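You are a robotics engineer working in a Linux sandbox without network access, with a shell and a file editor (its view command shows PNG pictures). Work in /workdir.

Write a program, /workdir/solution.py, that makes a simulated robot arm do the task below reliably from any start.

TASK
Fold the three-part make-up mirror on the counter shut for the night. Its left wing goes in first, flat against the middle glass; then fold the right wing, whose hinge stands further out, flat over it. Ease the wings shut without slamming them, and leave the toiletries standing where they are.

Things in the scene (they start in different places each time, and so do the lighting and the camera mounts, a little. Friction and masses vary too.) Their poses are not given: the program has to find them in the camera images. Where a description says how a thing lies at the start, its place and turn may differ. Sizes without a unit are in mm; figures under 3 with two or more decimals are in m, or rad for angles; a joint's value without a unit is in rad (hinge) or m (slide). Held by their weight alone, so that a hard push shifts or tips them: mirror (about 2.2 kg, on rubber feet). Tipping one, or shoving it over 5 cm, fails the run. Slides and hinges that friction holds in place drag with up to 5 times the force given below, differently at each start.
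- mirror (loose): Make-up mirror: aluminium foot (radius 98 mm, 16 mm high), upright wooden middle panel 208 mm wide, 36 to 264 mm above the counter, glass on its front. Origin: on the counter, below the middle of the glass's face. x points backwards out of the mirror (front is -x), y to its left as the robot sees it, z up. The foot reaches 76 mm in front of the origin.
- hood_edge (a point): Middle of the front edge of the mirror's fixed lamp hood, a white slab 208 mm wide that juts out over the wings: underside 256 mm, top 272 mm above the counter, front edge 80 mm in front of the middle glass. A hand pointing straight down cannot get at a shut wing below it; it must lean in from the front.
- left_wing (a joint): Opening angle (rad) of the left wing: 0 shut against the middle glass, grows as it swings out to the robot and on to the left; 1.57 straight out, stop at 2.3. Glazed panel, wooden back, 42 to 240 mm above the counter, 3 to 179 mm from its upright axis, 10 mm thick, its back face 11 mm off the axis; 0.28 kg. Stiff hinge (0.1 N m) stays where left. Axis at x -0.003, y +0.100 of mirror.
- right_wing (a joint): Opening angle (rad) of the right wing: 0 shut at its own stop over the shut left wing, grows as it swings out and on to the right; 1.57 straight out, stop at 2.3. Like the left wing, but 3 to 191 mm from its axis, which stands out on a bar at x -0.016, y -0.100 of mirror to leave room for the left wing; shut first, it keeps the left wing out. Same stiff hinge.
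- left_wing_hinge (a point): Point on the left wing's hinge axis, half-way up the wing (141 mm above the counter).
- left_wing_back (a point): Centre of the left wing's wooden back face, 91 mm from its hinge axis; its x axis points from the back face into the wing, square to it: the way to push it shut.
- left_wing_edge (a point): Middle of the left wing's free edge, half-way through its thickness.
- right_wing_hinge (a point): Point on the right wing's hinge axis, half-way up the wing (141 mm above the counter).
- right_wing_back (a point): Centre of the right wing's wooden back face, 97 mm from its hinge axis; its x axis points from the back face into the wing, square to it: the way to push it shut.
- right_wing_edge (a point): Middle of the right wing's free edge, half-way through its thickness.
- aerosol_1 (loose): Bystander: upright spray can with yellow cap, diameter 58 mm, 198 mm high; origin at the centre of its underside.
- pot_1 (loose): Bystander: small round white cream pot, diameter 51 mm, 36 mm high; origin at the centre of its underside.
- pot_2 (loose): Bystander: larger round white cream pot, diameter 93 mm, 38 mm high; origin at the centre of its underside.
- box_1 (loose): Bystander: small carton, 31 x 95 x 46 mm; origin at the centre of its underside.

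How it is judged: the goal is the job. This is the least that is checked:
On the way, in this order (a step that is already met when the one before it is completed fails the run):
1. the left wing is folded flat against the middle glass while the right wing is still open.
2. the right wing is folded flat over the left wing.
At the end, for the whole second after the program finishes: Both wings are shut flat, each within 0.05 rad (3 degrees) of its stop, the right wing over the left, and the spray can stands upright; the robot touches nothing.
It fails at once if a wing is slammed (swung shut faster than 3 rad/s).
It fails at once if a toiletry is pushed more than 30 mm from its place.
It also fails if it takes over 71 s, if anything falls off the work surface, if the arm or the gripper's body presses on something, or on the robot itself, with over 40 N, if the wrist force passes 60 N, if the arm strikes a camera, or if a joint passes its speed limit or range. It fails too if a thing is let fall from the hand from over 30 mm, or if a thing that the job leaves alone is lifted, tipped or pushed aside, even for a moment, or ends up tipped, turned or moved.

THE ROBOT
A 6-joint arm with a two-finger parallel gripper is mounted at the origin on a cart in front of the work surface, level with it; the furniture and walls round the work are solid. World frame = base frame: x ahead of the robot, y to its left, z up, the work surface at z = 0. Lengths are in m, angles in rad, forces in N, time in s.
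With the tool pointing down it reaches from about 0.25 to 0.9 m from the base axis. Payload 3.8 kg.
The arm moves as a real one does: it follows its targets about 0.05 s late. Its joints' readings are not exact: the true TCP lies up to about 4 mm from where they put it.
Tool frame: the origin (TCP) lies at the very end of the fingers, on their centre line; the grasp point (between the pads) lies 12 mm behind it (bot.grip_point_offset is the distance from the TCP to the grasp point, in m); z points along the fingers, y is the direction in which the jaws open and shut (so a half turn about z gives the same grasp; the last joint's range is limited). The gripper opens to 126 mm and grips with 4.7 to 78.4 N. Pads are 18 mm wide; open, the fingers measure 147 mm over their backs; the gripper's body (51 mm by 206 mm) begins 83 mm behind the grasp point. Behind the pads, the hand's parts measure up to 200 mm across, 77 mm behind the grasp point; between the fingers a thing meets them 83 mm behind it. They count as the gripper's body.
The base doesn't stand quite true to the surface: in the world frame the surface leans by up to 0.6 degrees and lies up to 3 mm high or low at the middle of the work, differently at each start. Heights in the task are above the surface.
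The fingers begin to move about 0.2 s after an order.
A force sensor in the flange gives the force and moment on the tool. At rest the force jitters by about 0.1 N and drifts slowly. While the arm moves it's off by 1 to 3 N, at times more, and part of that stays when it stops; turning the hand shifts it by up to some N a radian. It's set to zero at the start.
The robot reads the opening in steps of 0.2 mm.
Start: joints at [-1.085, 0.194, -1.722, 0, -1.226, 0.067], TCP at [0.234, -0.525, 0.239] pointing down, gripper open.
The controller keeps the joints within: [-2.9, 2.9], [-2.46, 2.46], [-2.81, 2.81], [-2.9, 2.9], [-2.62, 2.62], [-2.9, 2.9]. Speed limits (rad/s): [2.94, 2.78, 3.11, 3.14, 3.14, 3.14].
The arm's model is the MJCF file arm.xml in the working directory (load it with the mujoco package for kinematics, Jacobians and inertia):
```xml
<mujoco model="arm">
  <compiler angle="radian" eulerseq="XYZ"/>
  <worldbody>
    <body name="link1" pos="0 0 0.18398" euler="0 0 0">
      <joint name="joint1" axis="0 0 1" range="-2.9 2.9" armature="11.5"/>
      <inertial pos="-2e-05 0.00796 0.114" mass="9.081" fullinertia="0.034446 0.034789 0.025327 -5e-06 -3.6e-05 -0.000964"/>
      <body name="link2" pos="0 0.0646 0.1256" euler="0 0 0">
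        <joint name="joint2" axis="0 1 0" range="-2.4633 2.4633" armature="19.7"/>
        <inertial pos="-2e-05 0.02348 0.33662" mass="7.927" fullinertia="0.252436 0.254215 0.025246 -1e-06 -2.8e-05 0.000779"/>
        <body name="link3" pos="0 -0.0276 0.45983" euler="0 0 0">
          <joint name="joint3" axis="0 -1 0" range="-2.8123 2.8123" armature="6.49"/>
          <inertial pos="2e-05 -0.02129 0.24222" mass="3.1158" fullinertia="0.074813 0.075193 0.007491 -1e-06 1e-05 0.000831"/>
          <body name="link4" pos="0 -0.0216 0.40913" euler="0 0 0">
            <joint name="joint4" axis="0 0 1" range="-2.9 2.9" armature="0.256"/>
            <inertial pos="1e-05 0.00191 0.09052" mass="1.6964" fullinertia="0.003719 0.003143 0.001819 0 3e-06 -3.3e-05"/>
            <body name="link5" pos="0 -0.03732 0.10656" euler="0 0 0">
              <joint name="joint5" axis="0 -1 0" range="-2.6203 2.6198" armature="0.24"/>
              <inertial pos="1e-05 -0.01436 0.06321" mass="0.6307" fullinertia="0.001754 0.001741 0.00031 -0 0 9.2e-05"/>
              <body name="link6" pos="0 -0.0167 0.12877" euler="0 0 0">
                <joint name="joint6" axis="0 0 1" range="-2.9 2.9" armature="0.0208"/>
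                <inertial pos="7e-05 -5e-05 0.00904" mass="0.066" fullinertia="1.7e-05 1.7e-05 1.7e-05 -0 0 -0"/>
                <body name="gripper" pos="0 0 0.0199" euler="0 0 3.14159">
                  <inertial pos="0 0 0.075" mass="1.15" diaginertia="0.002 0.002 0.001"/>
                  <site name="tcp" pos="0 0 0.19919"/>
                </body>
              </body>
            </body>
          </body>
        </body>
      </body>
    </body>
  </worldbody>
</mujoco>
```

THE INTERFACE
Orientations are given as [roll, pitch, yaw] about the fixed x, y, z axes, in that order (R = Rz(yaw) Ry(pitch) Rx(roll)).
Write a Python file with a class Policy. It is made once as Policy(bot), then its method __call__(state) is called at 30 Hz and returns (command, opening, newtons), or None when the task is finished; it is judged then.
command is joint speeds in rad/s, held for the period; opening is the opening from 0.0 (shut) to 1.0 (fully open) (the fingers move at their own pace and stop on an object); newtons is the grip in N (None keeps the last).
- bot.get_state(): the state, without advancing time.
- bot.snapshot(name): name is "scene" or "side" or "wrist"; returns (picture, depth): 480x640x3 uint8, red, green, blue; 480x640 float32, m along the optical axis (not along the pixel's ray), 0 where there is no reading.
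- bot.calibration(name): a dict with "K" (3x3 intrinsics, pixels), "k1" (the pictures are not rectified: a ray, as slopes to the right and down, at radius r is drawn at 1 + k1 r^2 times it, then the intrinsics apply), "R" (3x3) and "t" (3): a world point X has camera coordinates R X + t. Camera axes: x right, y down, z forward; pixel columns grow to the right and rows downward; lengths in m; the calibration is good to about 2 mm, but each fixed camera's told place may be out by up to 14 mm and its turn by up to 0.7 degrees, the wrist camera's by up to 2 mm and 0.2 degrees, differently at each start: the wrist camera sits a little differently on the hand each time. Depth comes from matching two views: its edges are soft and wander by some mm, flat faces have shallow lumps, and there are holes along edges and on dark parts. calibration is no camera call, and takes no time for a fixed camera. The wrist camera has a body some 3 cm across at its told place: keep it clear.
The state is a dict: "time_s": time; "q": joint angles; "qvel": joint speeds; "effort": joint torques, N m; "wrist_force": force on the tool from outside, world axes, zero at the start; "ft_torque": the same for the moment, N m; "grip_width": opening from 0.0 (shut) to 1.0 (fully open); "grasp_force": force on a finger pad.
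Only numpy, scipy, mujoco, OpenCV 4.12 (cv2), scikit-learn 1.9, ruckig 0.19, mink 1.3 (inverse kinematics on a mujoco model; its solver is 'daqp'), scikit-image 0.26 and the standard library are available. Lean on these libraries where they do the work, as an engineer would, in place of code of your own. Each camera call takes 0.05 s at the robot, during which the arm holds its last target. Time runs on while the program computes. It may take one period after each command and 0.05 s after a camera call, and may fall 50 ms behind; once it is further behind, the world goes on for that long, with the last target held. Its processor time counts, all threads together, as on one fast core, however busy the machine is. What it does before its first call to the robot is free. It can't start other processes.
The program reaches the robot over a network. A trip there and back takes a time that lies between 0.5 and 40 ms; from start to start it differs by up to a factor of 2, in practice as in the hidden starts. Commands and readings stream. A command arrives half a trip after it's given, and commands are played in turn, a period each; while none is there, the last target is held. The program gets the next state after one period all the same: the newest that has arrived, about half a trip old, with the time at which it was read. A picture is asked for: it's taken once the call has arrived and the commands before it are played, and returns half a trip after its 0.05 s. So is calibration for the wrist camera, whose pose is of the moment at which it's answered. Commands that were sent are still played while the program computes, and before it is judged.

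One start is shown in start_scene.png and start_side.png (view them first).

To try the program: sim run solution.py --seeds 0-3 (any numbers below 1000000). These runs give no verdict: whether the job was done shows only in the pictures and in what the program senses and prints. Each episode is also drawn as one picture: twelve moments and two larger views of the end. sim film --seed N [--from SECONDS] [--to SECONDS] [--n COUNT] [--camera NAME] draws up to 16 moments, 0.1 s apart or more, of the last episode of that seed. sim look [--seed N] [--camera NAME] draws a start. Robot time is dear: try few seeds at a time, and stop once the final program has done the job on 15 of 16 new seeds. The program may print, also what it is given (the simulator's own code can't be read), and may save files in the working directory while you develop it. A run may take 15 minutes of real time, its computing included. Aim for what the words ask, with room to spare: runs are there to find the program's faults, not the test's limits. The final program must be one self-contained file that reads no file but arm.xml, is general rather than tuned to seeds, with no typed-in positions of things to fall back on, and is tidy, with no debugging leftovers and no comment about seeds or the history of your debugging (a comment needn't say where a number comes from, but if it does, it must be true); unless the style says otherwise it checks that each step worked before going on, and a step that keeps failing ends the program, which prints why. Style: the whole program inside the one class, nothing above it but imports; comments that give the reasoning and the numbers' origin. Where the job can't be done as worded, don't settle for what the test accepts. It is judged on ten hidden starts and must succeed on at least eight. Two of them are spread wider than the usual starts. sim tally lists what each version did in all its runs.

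View /workdir/start_scene.png

View /workdir/start_side.png

```bash
cd /workdir; ls -la; cat arm.xml; sim --help; sim run --help; sim look --help; sim film --help; nproc; which python python3
```

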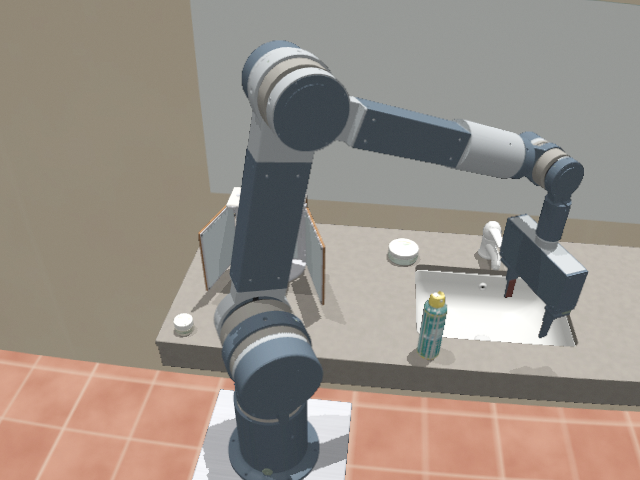

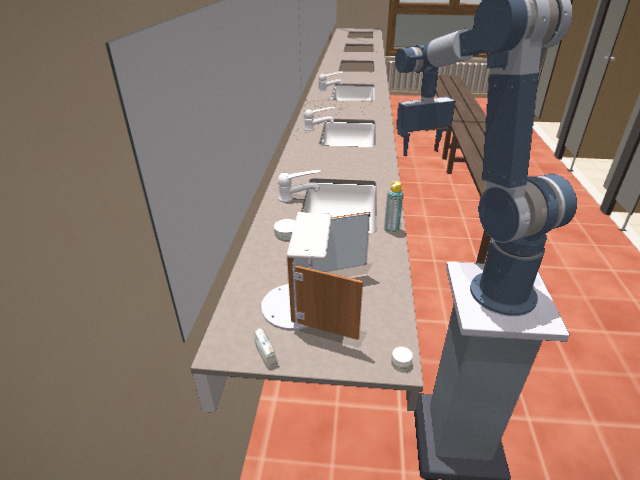

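```text
total 800
drwxr-xr-x  3 agent agent   4096 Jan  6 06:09 .
drwxr-xr-x 23 root  root    4096 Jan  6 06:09 ..
-rw-r--r--  1 agent agent   2088 Jan  1  1970 arm.xml
drwxr-xr-x  2 agent agent   4096 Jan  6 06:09 pics
-rw-r--r--  1 agent agent 347384 Jan  1  1970 start_scene.png
-rw-r--r--  1 agent agent 451626 Jan  1  1970 start_side.png
<mujoco model="arm">
  <compiler angle="radian" eulerseq="XYZ"/>
  <worldbody>
    <body name="link1" pos="0 0 0.18398" euler="0 0 0">
      <joint name="joint1" axis="0 0 1" range="-2.9 2.9" armature="11.5"/>
      <inertial pos="-2e-05 0.00796 0.114" mass="9.081" fullinertia="0.034446 0.034789 0.025327 -5e-06 -3.6e-05 -0.000964"/>
      <body name="link2" pos="0 0.0646 0.1256" euler="0 0 0">
        <joint name="joint2" axis="0 1 0" range="-2.4633 2.4633" armature="19.7"/>
        <inertial pos="-2e-05 0.02348 0.33662" mass="7.927" fullinertia="0.252436 0.254215 0.025246 -1e-06 -2.8e-05 0.000779"/>
        <body name="link3" pos="0 -0.0276 0.45983" euler="0 0 0">
          <joint name="joint3" axis="0 -1 0" range="-2.8123 2.8123" armature="6.49"/>
          <inertial pos="2e-05 -0.02129 0.24222" mass="3.1158" fullinertia="0.074813 0.075193 0.007491 -1e-06 1e-05 0.000831"/>
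          <body name="link4" pos="0 -0.0216 0.40913" euler="0 0 0">
            <joint name="joint4" axis="0 0 1" range="-2.9 2.9" armature="0.256"/>
            <inertial pos="1e-05 0.00191 0.09052" mass="1.6964" fullinertia="0.003719 0.003143 0.001819 0 3e-06 -3.3e-05"/>
            <body name="link5" pos="0 -0.03732 0.10656" euler="0 0 0">
              <joint name="joint5" axis="0 -1 0" range="-2.6203 2.6198" armature="0.24"/>
              <inertial pos="1e-05 -0.01436 0.06321" mass="0.6307" fullinertia="0.001754 0.001741 0.00031 -0 0 9.2e-05"/>
              <body name="link6" pos="0 -0.0167 0.12877" euler="0 0 0">
                <joint name="joint6" axis="0 0 1" range="-2.9 2.9" armature="0.0208"/>
                <inertial pos="7e-05 -5e-05 0.00904" mass="0.066" fullinertia="1.7e-05 1.7e-05 1.7e-05 -0 0 -0"/>
                <body name="gripper" pos="0 0 0.0199" euler="0 0 3.14159">
                  <inertial pos="0 0 0.075" mass="1.15" diaginertia="0.002 0.002 0.001"/>
                  <site name="tcp" pos="0 0 0.19919"/>
                </body>
              </body>
            </body>
          </body>
        </body>
      </body>
    </body>
  </worldbody>
</mujoco>usage: sim [-h] {run,look,film,tally} ...

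positional arguments:
  {run,look,film,tally}

options:
  -h, --help            show this help message and exit
usage: sim run [-h] [--seeds SEEDS] [--film] program

positional arguments:
  program

options:
  -h, --help     show this help message and exit
  --seeds SEEDS
  --film
usage: sim look [-h] [--seed SEED] [--camera CAMERA]

options:
  -h, --help       show this help message and exit
  --seed SEED
  --camera CAMERA
usage: sim film [-h] [--seed SEED] [--from START] [--to STOP] [--n N]
                [--camera CAMERA]

options:
  -h, --help       show this help message and exit
  --seed SEED
  --from START
  --to STOP
  --n N
  --camera CAMERA
4
/bin/python
/bin/python3
```

```bash
cd /workdir; for s in 1 2 3 4 5 6 7 8; do sim look --seed $s --camera side; done; sim look --seed 1 --camera wrist;  sim look --seed 1; ls pics; sim tally
```

```text
picture: /workdir/pics/look_1.png
picture: /workdir/pics/look_2.png
picture: /workdir/pics/look_3.png
picture: /workdir/pics/look_4.png
picture: /workdir/pics/look_5.png
picture: /workdir/pics/look_6.png
picture: /workdir/pics/look_7.png
picture: /workdir/pics/look_8.png
picture: /workdir/pics/look_9.png
picture: /workdir/pics/look_10.png
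look_1.png
look_10.png
look_2.png
look_3.png
look_4.png
look_5.png
look_6.png
look_7.png
look_8.png
look_9.png
no runs yet
```

```bash
cd /workdir; python -c "
import cv2,numpy as np
im=[cv2.imread(f'pics/look_{i}.png') for i in range(1,11)]
print([i.shape for i in im])
im=[cv2.resize(i,(640,480)) for i in im[:9]]
cv2.imwrite('m.png',np.vstack([np.hstack(im[i:i+3]) for i in (0,3,6)]))"
```

View /workdir/m.png

View /workdir/pics/look_10.png

```text
[(480, 640, 3), (480, 640, 3), (480, 640, 3), (480, 640, 3), (480, 640, 3), (480, 640, 3), (480, 640, 3), (480, 640, 3), (480, 640, 3), (480, 640, 3)]
```

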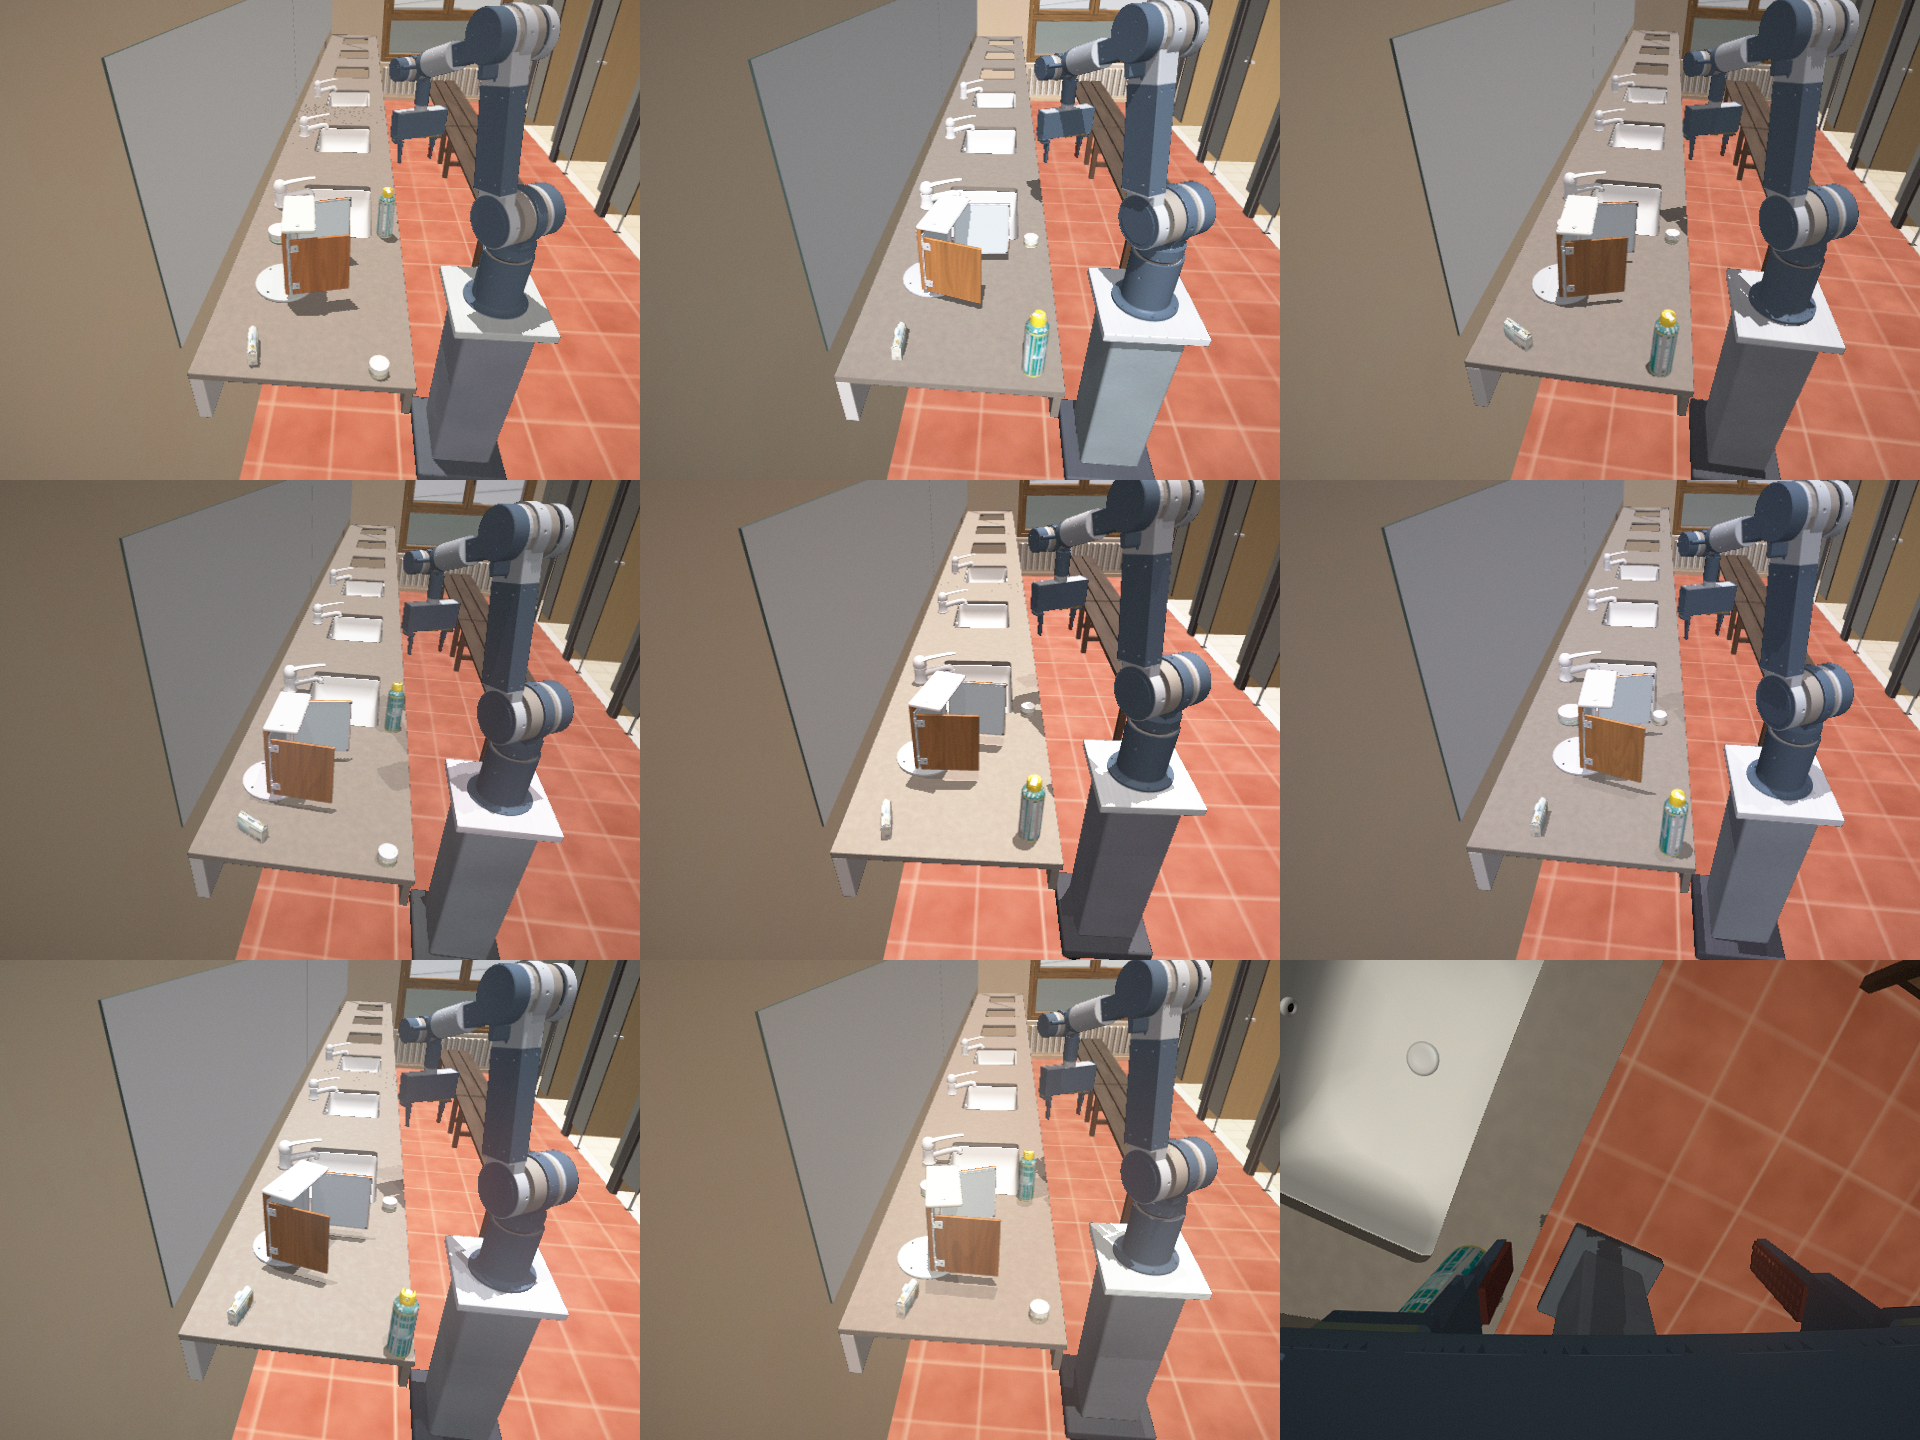

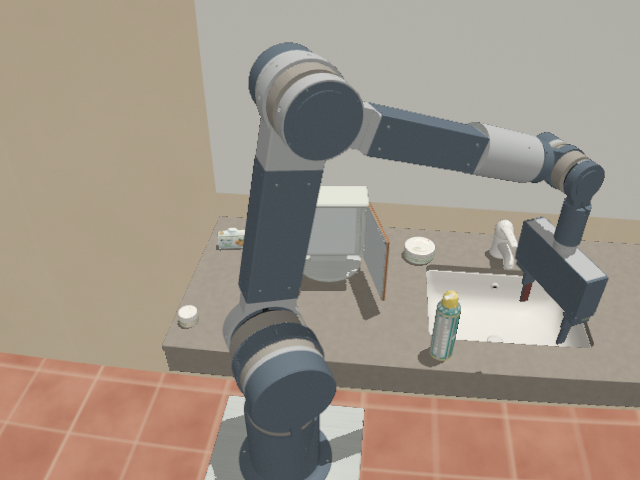

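```bash
cd /workdir; mkdir -p data; cat > rec0.py <<'E'
import numpy as np, pickle
class Policy:
    def __init__(s,bot):
        s.bot=bot
    def __call__(s,st):
        d={'st':st}
        for n in ('scene','side','wrist'):
            d[n]=(*s.bot.snapshot(n),s.bot.calibration(n))
            print(n,d[n][2])
        print(st, s.bot.grip_point_offset)
        pickle.dump(d,open('data/start.pkl','wb'))
        return None
E
sim run rec0.py --seeds 1
cat > v.py <<'E'
import pickle,numpy as np,cv2,mujoco
np.set_printoptions(precision=4,suppress=True)
d=pickle.load(open('data/start.pkl','rb'))
def cloud(dep,c):
    K=np.array(c['K']);v,u=np.mgrid[:480,:640]
    xd=np.stack([(u-K[0,2])/K[0,0],(v-K[1,2])/K[1,1]],-1);x=xd.copy()
    for i in range(8): x=xd/(1+c['k1']*(x**2).sum(-1,keepdims=True))
    P=np.concatenate([x,np.ones((480,640,1))],-1)*dep[...,None]
    return (P-c['t'])@np.array(c['R'])
m=mujoco.MjModel.from_xml_path('arm.xml');D=mujoco.MjData(m);D.qpos[:]=d['st']['q'];mujoco.mj_forward(m,D)
Rt=D.site_xmat[0].reshape(3,3);p=D.site_xpos[0];print(Rt,p)
out=[]
for n in('scene','side','wrist'):
    im,dep,c=d[n];R=np.array(c['R']);pos=-R.T@c['t'];print(n,pos)
    if n=='wrist':print('cam in tool',Rt.T@(pos-p),Rt.T@R.T)
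    P=cloud(dep,c);ok=(dep>0)&(P[...,2]>-.05)&(P[...,2]<.3)
    top=np.zeros((700,700,3),np.uint8);Q=P[ok];C=im[ok];o=np.argsort(Q[:,2]);Q=Q[o];C=C[o]
    r=(700-(Q[:,0]+.2)*500).astype(int);cc=(350-Q[:,1]*500).astype(int);k=(r>=0)&(r<700)&(cc>=0)&(cc<700)
    top[r[k],cc[k]]=C[k][:,::-1]
    dv=cv2.applyColorMap(np.clip(dep*120,0,255).astype(np.uint8),cv2.COLORMAP_TURBO)
    out.append(np.vstack([cv2.copyMakeBorder(dv,0,0,0,60,0),top]))
cv2.imwrite('m.png',np.hstack(out))
E
python v.py
```

View /workdir/m.png

```text
seed 1: ran (1.71 s, 0.11 s of it while the program computed)
  peaks (forces smoothed over 0.04 s; joint_speed as a share of its limit): {'wrist_N': 0.02, 'joint_speed': 0.0}
  printed:
    scene {'K': array([[578.7166419 ,   0.        , 320.0739389 ],
           [  0.        , 578.7166419 , 234.64451141],
           [  0.        ,   0.        ,   1.        ]]), 'k1': -0.13473887903903162, 'R': array([[ 0.11809681, -0.99296658, -0.00839701],
           [-0.5907841 , -0.0634621 , -0.80432998],
           [ 0.7981399 ,  0.09994963, -0.59412354]]), 't': array([-0.07148113,  0.47866222,  1.2033356 ])}
    side {'K': array([[433.90854568,   0.        , 321.08091423],
           [  0.        , 433.90854568, 241.43484393],
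           [  0.        ,   0.        ,   1.        ]]), 'k1': -0.02766492384911042, 'R': array([[-0.99650671, -0.08337446,  0.00480296],
           [-0.05038122,  0.55430632, -0.83078652],
           [ 0.06660407, -0.82812632, -0.55657047]]), 't': array([0.54649682, 0.1816048 , 1.37133493])}
    wrist {'K': array([[369.14875066,   0.        , 312.94296348],
           [  0.        , 369.14875066, 237.74762199],
           [  0.        ,   0.        ,   1.        ]]), 'k1': -0.0728752645905287, 'R': array([[-9.13532472e-01, -4.06765312e-01, -6.34610892e-04],
           [-3.91749468e-01,  8.79387056e-01,  2.70574869e-01],
           [-1.09502403e-01,  2.47427538e-01, -9.62698726e-01]]), 't': array([0.02153472, 0.51686368, 0.57843584])}
    {'time_s': 0.0, 'q': array([-1.08479970e+00,  1.94225208e-01, -1.72382172e+00,  5.33207718e-05,
           -1.22569328e+00,  6.72146250e-02]), 'qvel': array([-0.00016874,  0.00020459, -0.00166615,  0.00034042,  0.00229875,
            0.00125115]), 'effort': array([ 2.48265398e-01, -3.40602162e+01,  2.34684796e+01, -8.61072421e-01,
            1.31658546e-02,  7.34494487e-03]), 'wrist_force': array([0., 0., 0.]), 'ft_torque': array([0.0046818 , 0.00312102, 0.00176415]), 'grasp_force': 0.0, 'grip_width': 1.0001188966391885} 0.0115
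1 run
[[ 0.4066 -0.9136 -0.001 ]
 [-0.9136 -0.4066  0.0019]
 [-0.0021  0.0001 -1.    ]] [ 0.2335 -0.5246  0.2374]
scene [-0.6692 -0.1609  1.0993]
side [0.4624 1.0805 0.9115]
wrist [ 0.2855 -0.5889  0.417 ]
cam in tool [ 0.0795 -0.0214 -0.1798] [[ 0.0001 -0.9633 -0.2685]
 [ 1.      0.0003 -0.0007]
 [ 0.0007 -0.2685  0.9633]]
```

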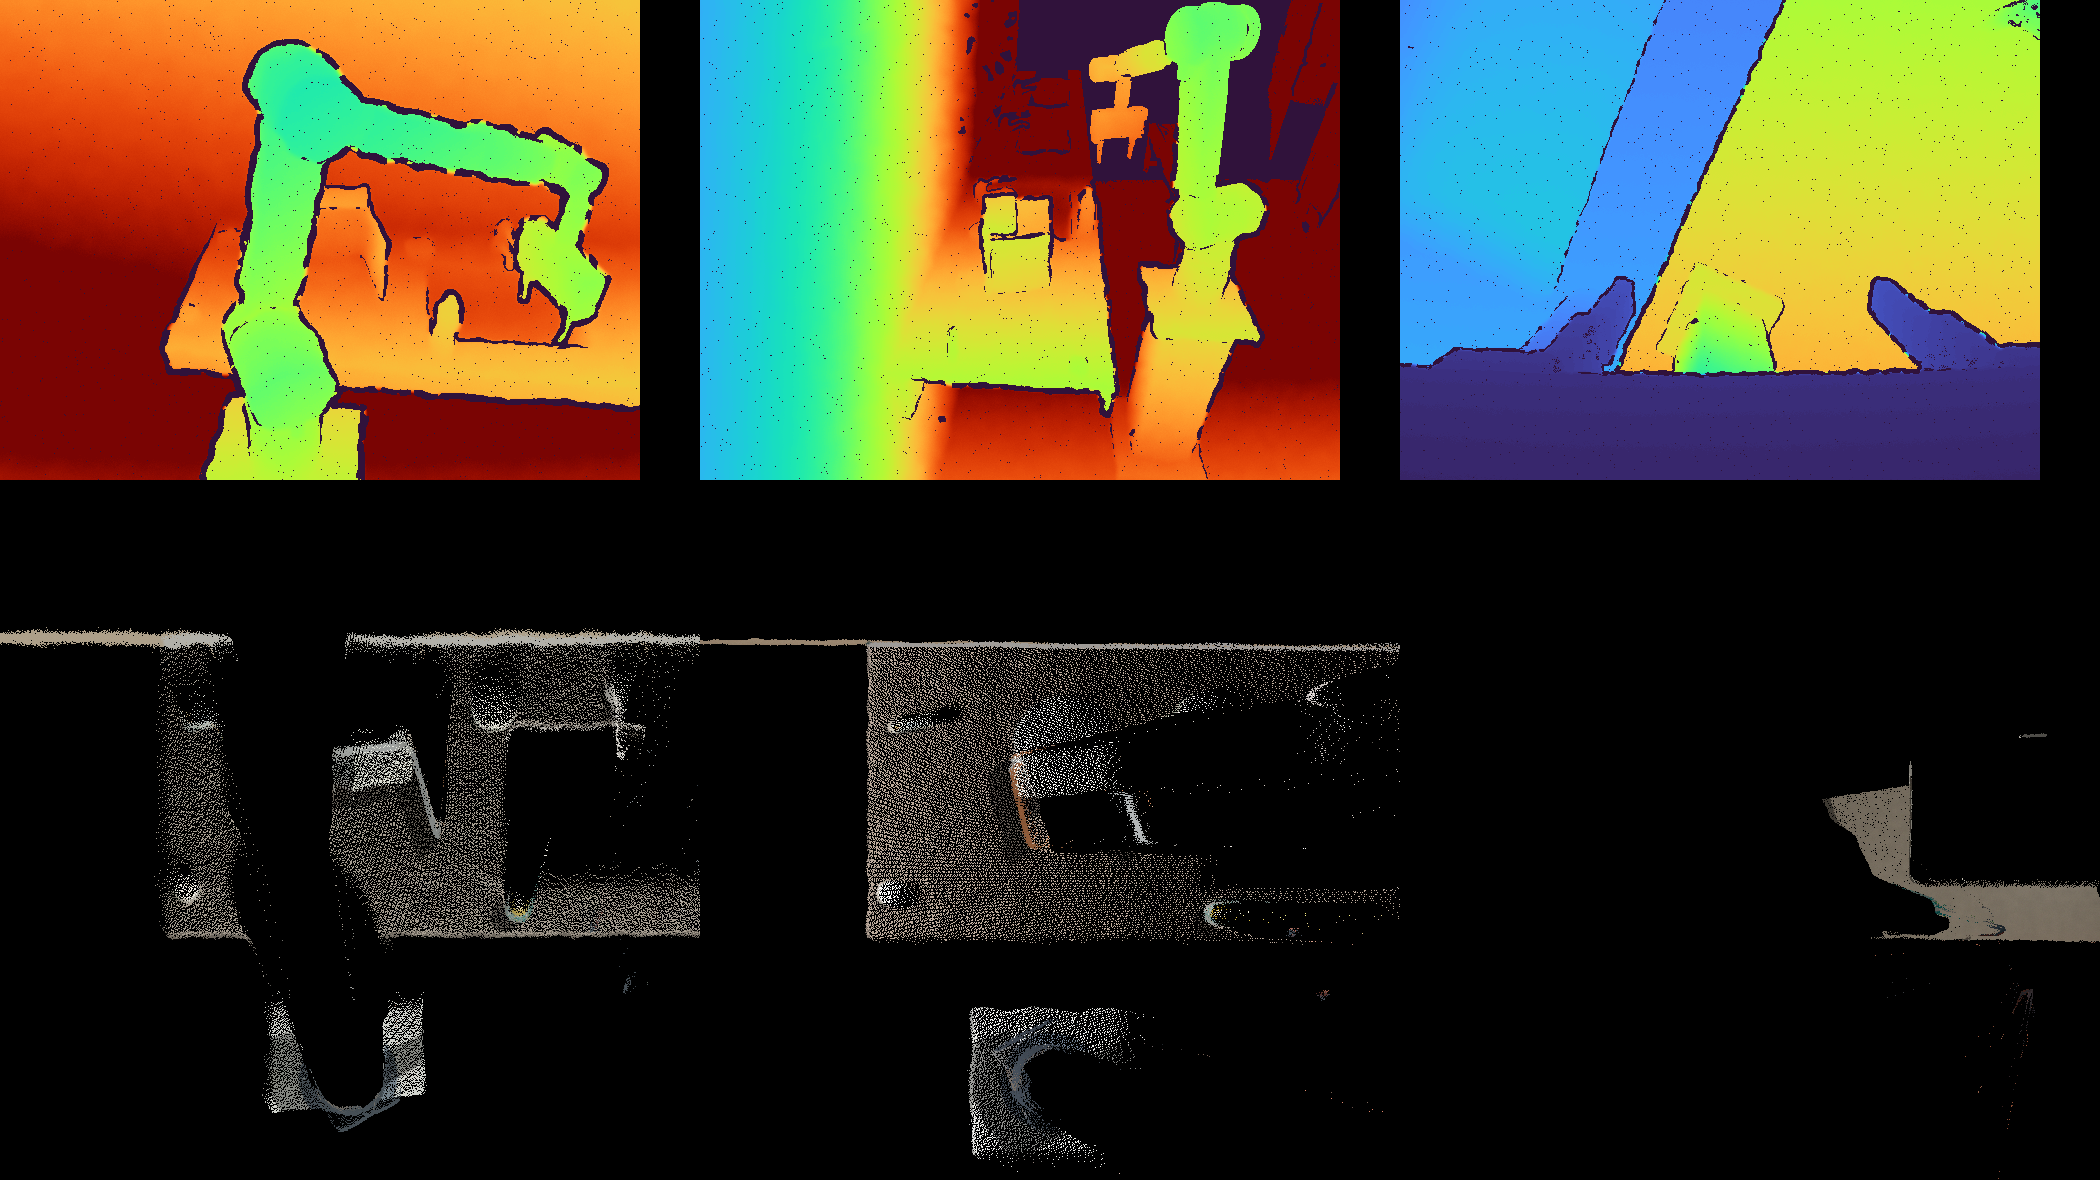

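```bash
cd /workdir; cat > rec1.py <<'E'
import numpy as np, pickle, mujoco, time, glob
from scipy.spatial.transform import Rotation as Ro
from scipy.optimize import least_squares
class Policy:
    def __init__(s,bot):
        s.bot=bot; s.m=mujoco.MjModel.from_xml_path('arm.xml'); s.d=mujoco.MjData(s.m); s.g=s.run()
    def fk(s,q):
        s.d.qpos[:]=q; mujoco.mj_kinematics(s.m,s.d); return s.d.site_xpos[0].copy(), s.d.site_xmat[0].reshape(3,3).copy()
    def ik(s,p,R,q):
        def f(q):
            a,b=s.fk(q); return np.r_[a-p,.3*Ro.from_matrix(b@R.T).as_rotvec()]
        return least_squares(f,q).x
    def move(s,q,T):
        n=int(T*30); q0=s.q.copy()
        for i in range(1,n+1):
            u=i/n; u=u**3*(10-15*u+6*u*u); t=q0+(q-q0)*u
            yield (t-s.q)*30,0.,20.
            s.q=t
        for i in range(10): yield np.zeros(6),0.,20.
        print(np.round(q,3),np.round(s.st['q']-q,4),s.st['wrist_force'])
    def snap(s,n): return (*s.bot.snapshot(n),s.bot.calibration(n),s.st['q'])
    def run(s):
        s.q=np.array(s.st['q']); D={}
        for n in('scene','side'): D[n]=s.snap(n)
        p,R=s.fk(s.q)
        yield from s.move(s.ik(p+[0,0,.18],R,s.q),1.2)
        l=np.radians(40); z=np.array([np.sin(l),0,-np.cos(l)]); x=np.array([np.cos(l),0,np.sin(l)]); R=np.c_[x,np.cross(z,x),z]
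        yield from s.move(s.ik(np.array([.36,.03,.56])+.18*z-.08*x,R,np.array([0,-.3,-2.2,0,-.3,0])),2.5)
        for n in('wrist','side'): D[n+'2']=s.snap(n)
        pickle.dump(D,open('data/r%d.pkl'%len(glob.glob('data/r*.pkl')),'wb'))
    def __call__(s,st):
        s.st=st; return next(s.g,None)
E
for s in 2 7 8; do sim run rec1.py --seeds $s; done
cat > v.py <<'E'
import pickle,numpy as np,cv2,mujoco,glob
np.set_printoptions(precision=4,suppress=True)
def cloud(dep,c):
    K=np.array(c['K']);v,u=np.mgrid[:480,:640]
    xd=np.stack([(u-K[0,2])/K[0,0],(v-K[1,2])/K[1,1]],-1);x=xd.copy()
    for i in range(8): x=xd/(1+c['k1']*(x**2).sum(-1,keepdims=True))
    P=np.concatenate([x,np.ones((480,640,1))],-1)*dep[...,None]
    return (P-c['t'])@np.array(c['R'])
if __name__=='__main__':
  out=[]
  for f in sorted(glob.glob('data/r*.pkl')):
    d=pickle.load(open(f,'rb'));im,dep,c,q=d['wrist2']
    P=cloud(dep,c);ok=(dep>0)&(P[...,2]>-.05)&(P[...,2]<.3)
    top=np.zeros((640,640,3),np.uint8);Q=P[ok];C=im[ok];o=np.argsort(Q[:,2]);Q=Q[o];C=C[o]
    r=(640-(Q[:,0]-.35)*1400).astype(int);cc=(380-Q[:,1]*1400).astype(int);k=(r>=0)&(r<640)&(cc>=0)&(cc<640)
    top[r[k],cc[k]]=cv2.applyColorMap(np.clip(Q[k,2]*900,0,255).astype(np.uint8)[:,None],cv2.COLORMAP_TURBO)[:,0]
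    out.append(np.vstack([im[...,::-1],top,cv2.resize(d['side2'][0][40:280,200:520,::-1],(640,480))]))
  cv2.imwrite('m.png',np.hstack(out))
E
python v.py
```

View /workdir/m.png

```text
seed 2: ran (6.09 s, 0.09 s of it while the program computed)
  peaks (forces smoothed over 0.04 s; joint_speed as a share of its limit): {'wrist_N': 1.22, 'joint_speed': 0.37}
  printed:
    [-1.085  0.127 -1.445  0.    -1.572  0.067] [-0.0001 -0.0001  0.0021 -0.      0.0002 -0.0001] [ 0.07581528 -0.09082653 -0.32840149]
    [ 0.346 -0.789 -2.382 -0.282 -0.9    0.448] [ 0.0005 -0.0014  0.0011  0.     -0.0002 -0.    ] [-1.3346492   2.63031784  1.34697132]
seed 2 drawn, picture: /workdir/pics/film_2_2.png
1 run
seed 7: ran (6.15 s, 0.11 s of it while the program computed)
  peaks (forces smoothed over 0.04 s; joint_speed as a share of its limit): {'wrist_N': 1.35, 'joint_speed': 0.37}
  printed:
    [-1.085  0.126 -1.445  0.    -1.572  0.067] [ 0.     -0.0001  0.0019  0.0001  0.0001 -0.    ] [ 0.1098934  -0.01590388 -0.14420083]
    [ 0.346 -0.789 -2.382 -0.282 -0.9    0.448] [ 0.0005 -0.0014  0.0018  0.0001 -0.0003 -0.    ] [-5.52655883  1.59675073 -0.61178104]
seed 7 drawn, picture: /workdir/pics/film_3_7.png
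1 run
seed 8: ran (6.34 s, 0.27 s of it while the program computed)
  peaks (forces smoothed over 0.04 s; joint_speed as a share of its limit): {'wrist_N': 1.23, 'joint_speed': 0.37}
  printed:
    [-1.085  0.127 -1.445  0.    -1.572  0.067] [-0.     -0.      0.0022  0.      0.0001 -0.0001] [ 0.16675515  0.27541304 -0.0935106 ]
    [ 0.346 -0.789 -2.382 -0.282 -0.9    0.448] [ 0.0005 -0.0014  0.0012  0.     -0.0003 -0.0001] [ 6.07858194 -0.16511433  1.9468232 ]
seed 8 drawn, picture: /workdir/pics/film_4_8.png
1 run
```

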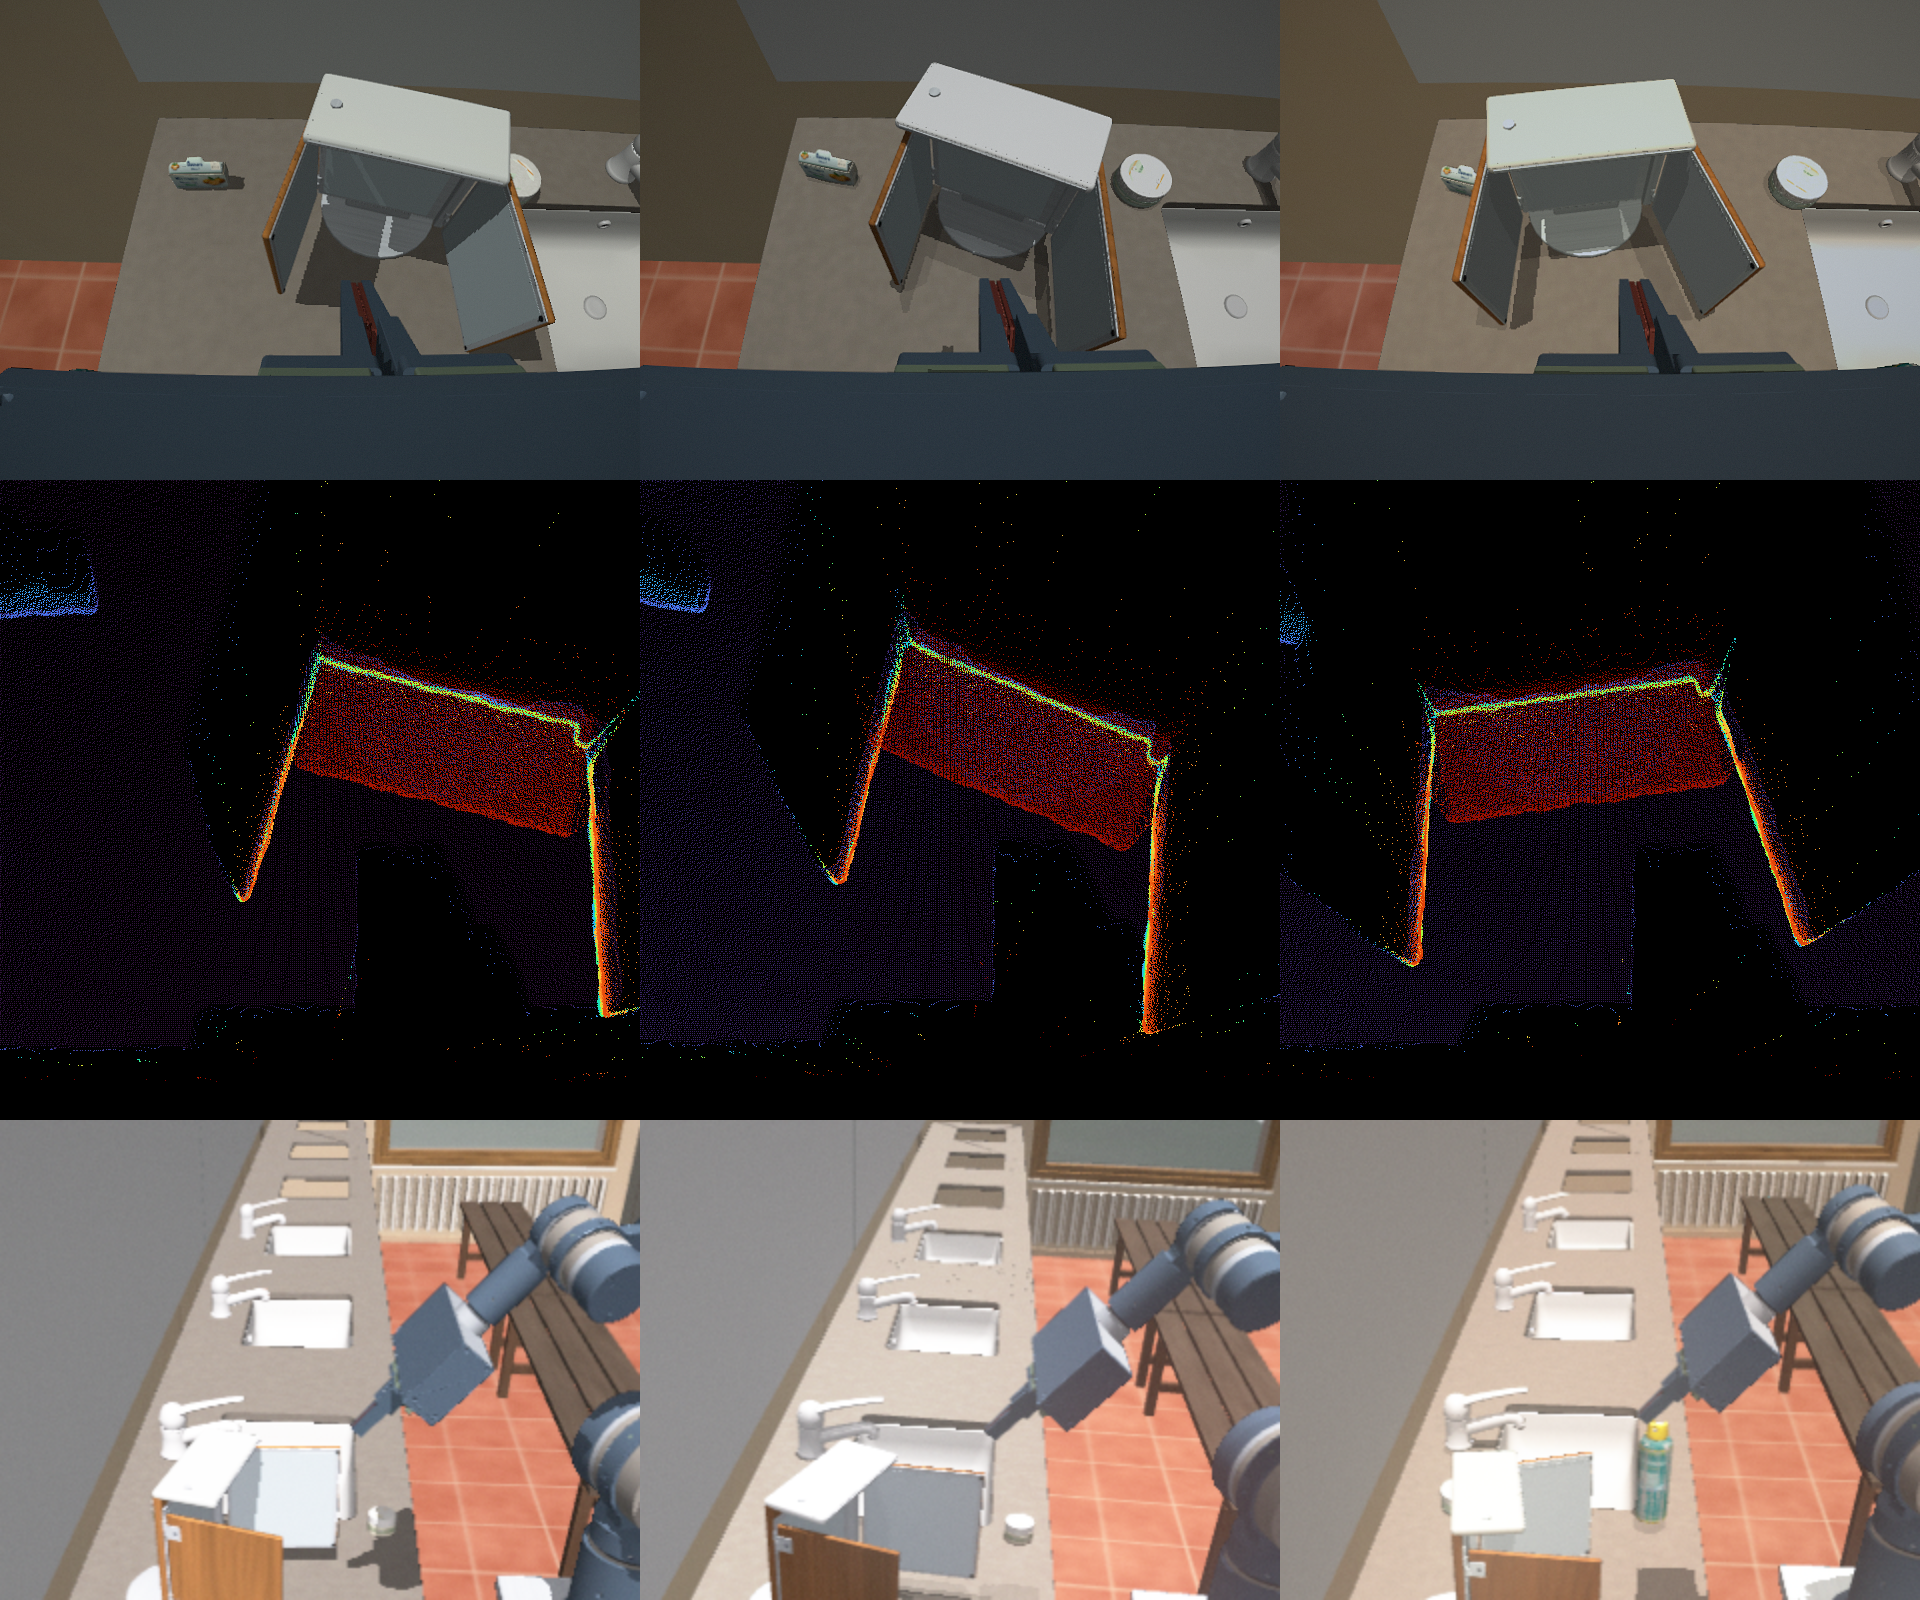

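```bash
cd /workdir; cat > g.py <<'E'
from v import *
import matplotlib; matplotlib.use('Agg'); import matplotlib.pyplot as plt
m=mujoco.MjModel.from_xml_path('arm.xml');D=mujoco.MjData(m)
d=pickle.load(open('data/r0.pkl','rb'))
fig,ax=plt.subplots(2,2,figsize=(18,14))
for i,n in enumerate(['wrist2','side2']):
    im,dep,c,q=d[n];D.qpos[:]=q;mujoco.mj_forward(m,D)
    P=(cloud(dep,c)[dep>0]-D.site_xpos[0])@D.site_xmat[0].reshape(3,3)
    L=.15 if i==0 else .45
    P=P[(np.abs(P[:,:2])<.14).all(1)&(P[:,2]<.02)&(P[:,2]>-L)]
    for j in (0,1): ax[i,j].plot(P[:,j],P[:,2],'.',ms=1.5);ax[i,j].set_aspect(1);ax[i,j].grid()
plt.savefig('m.png')
E
python g.py
```

View /workdir/m.png

```text
Traceback (most recent call last):
  File "/workdir/g.py", line 2, in <module>
    import matplotlib; matplotlib.use('Agg'); import matplotlib.pyplot as plt
    ^^^^^^^^^^^^^^^^^
ModuleNotFoundError: No module named 'matplotlib'
```

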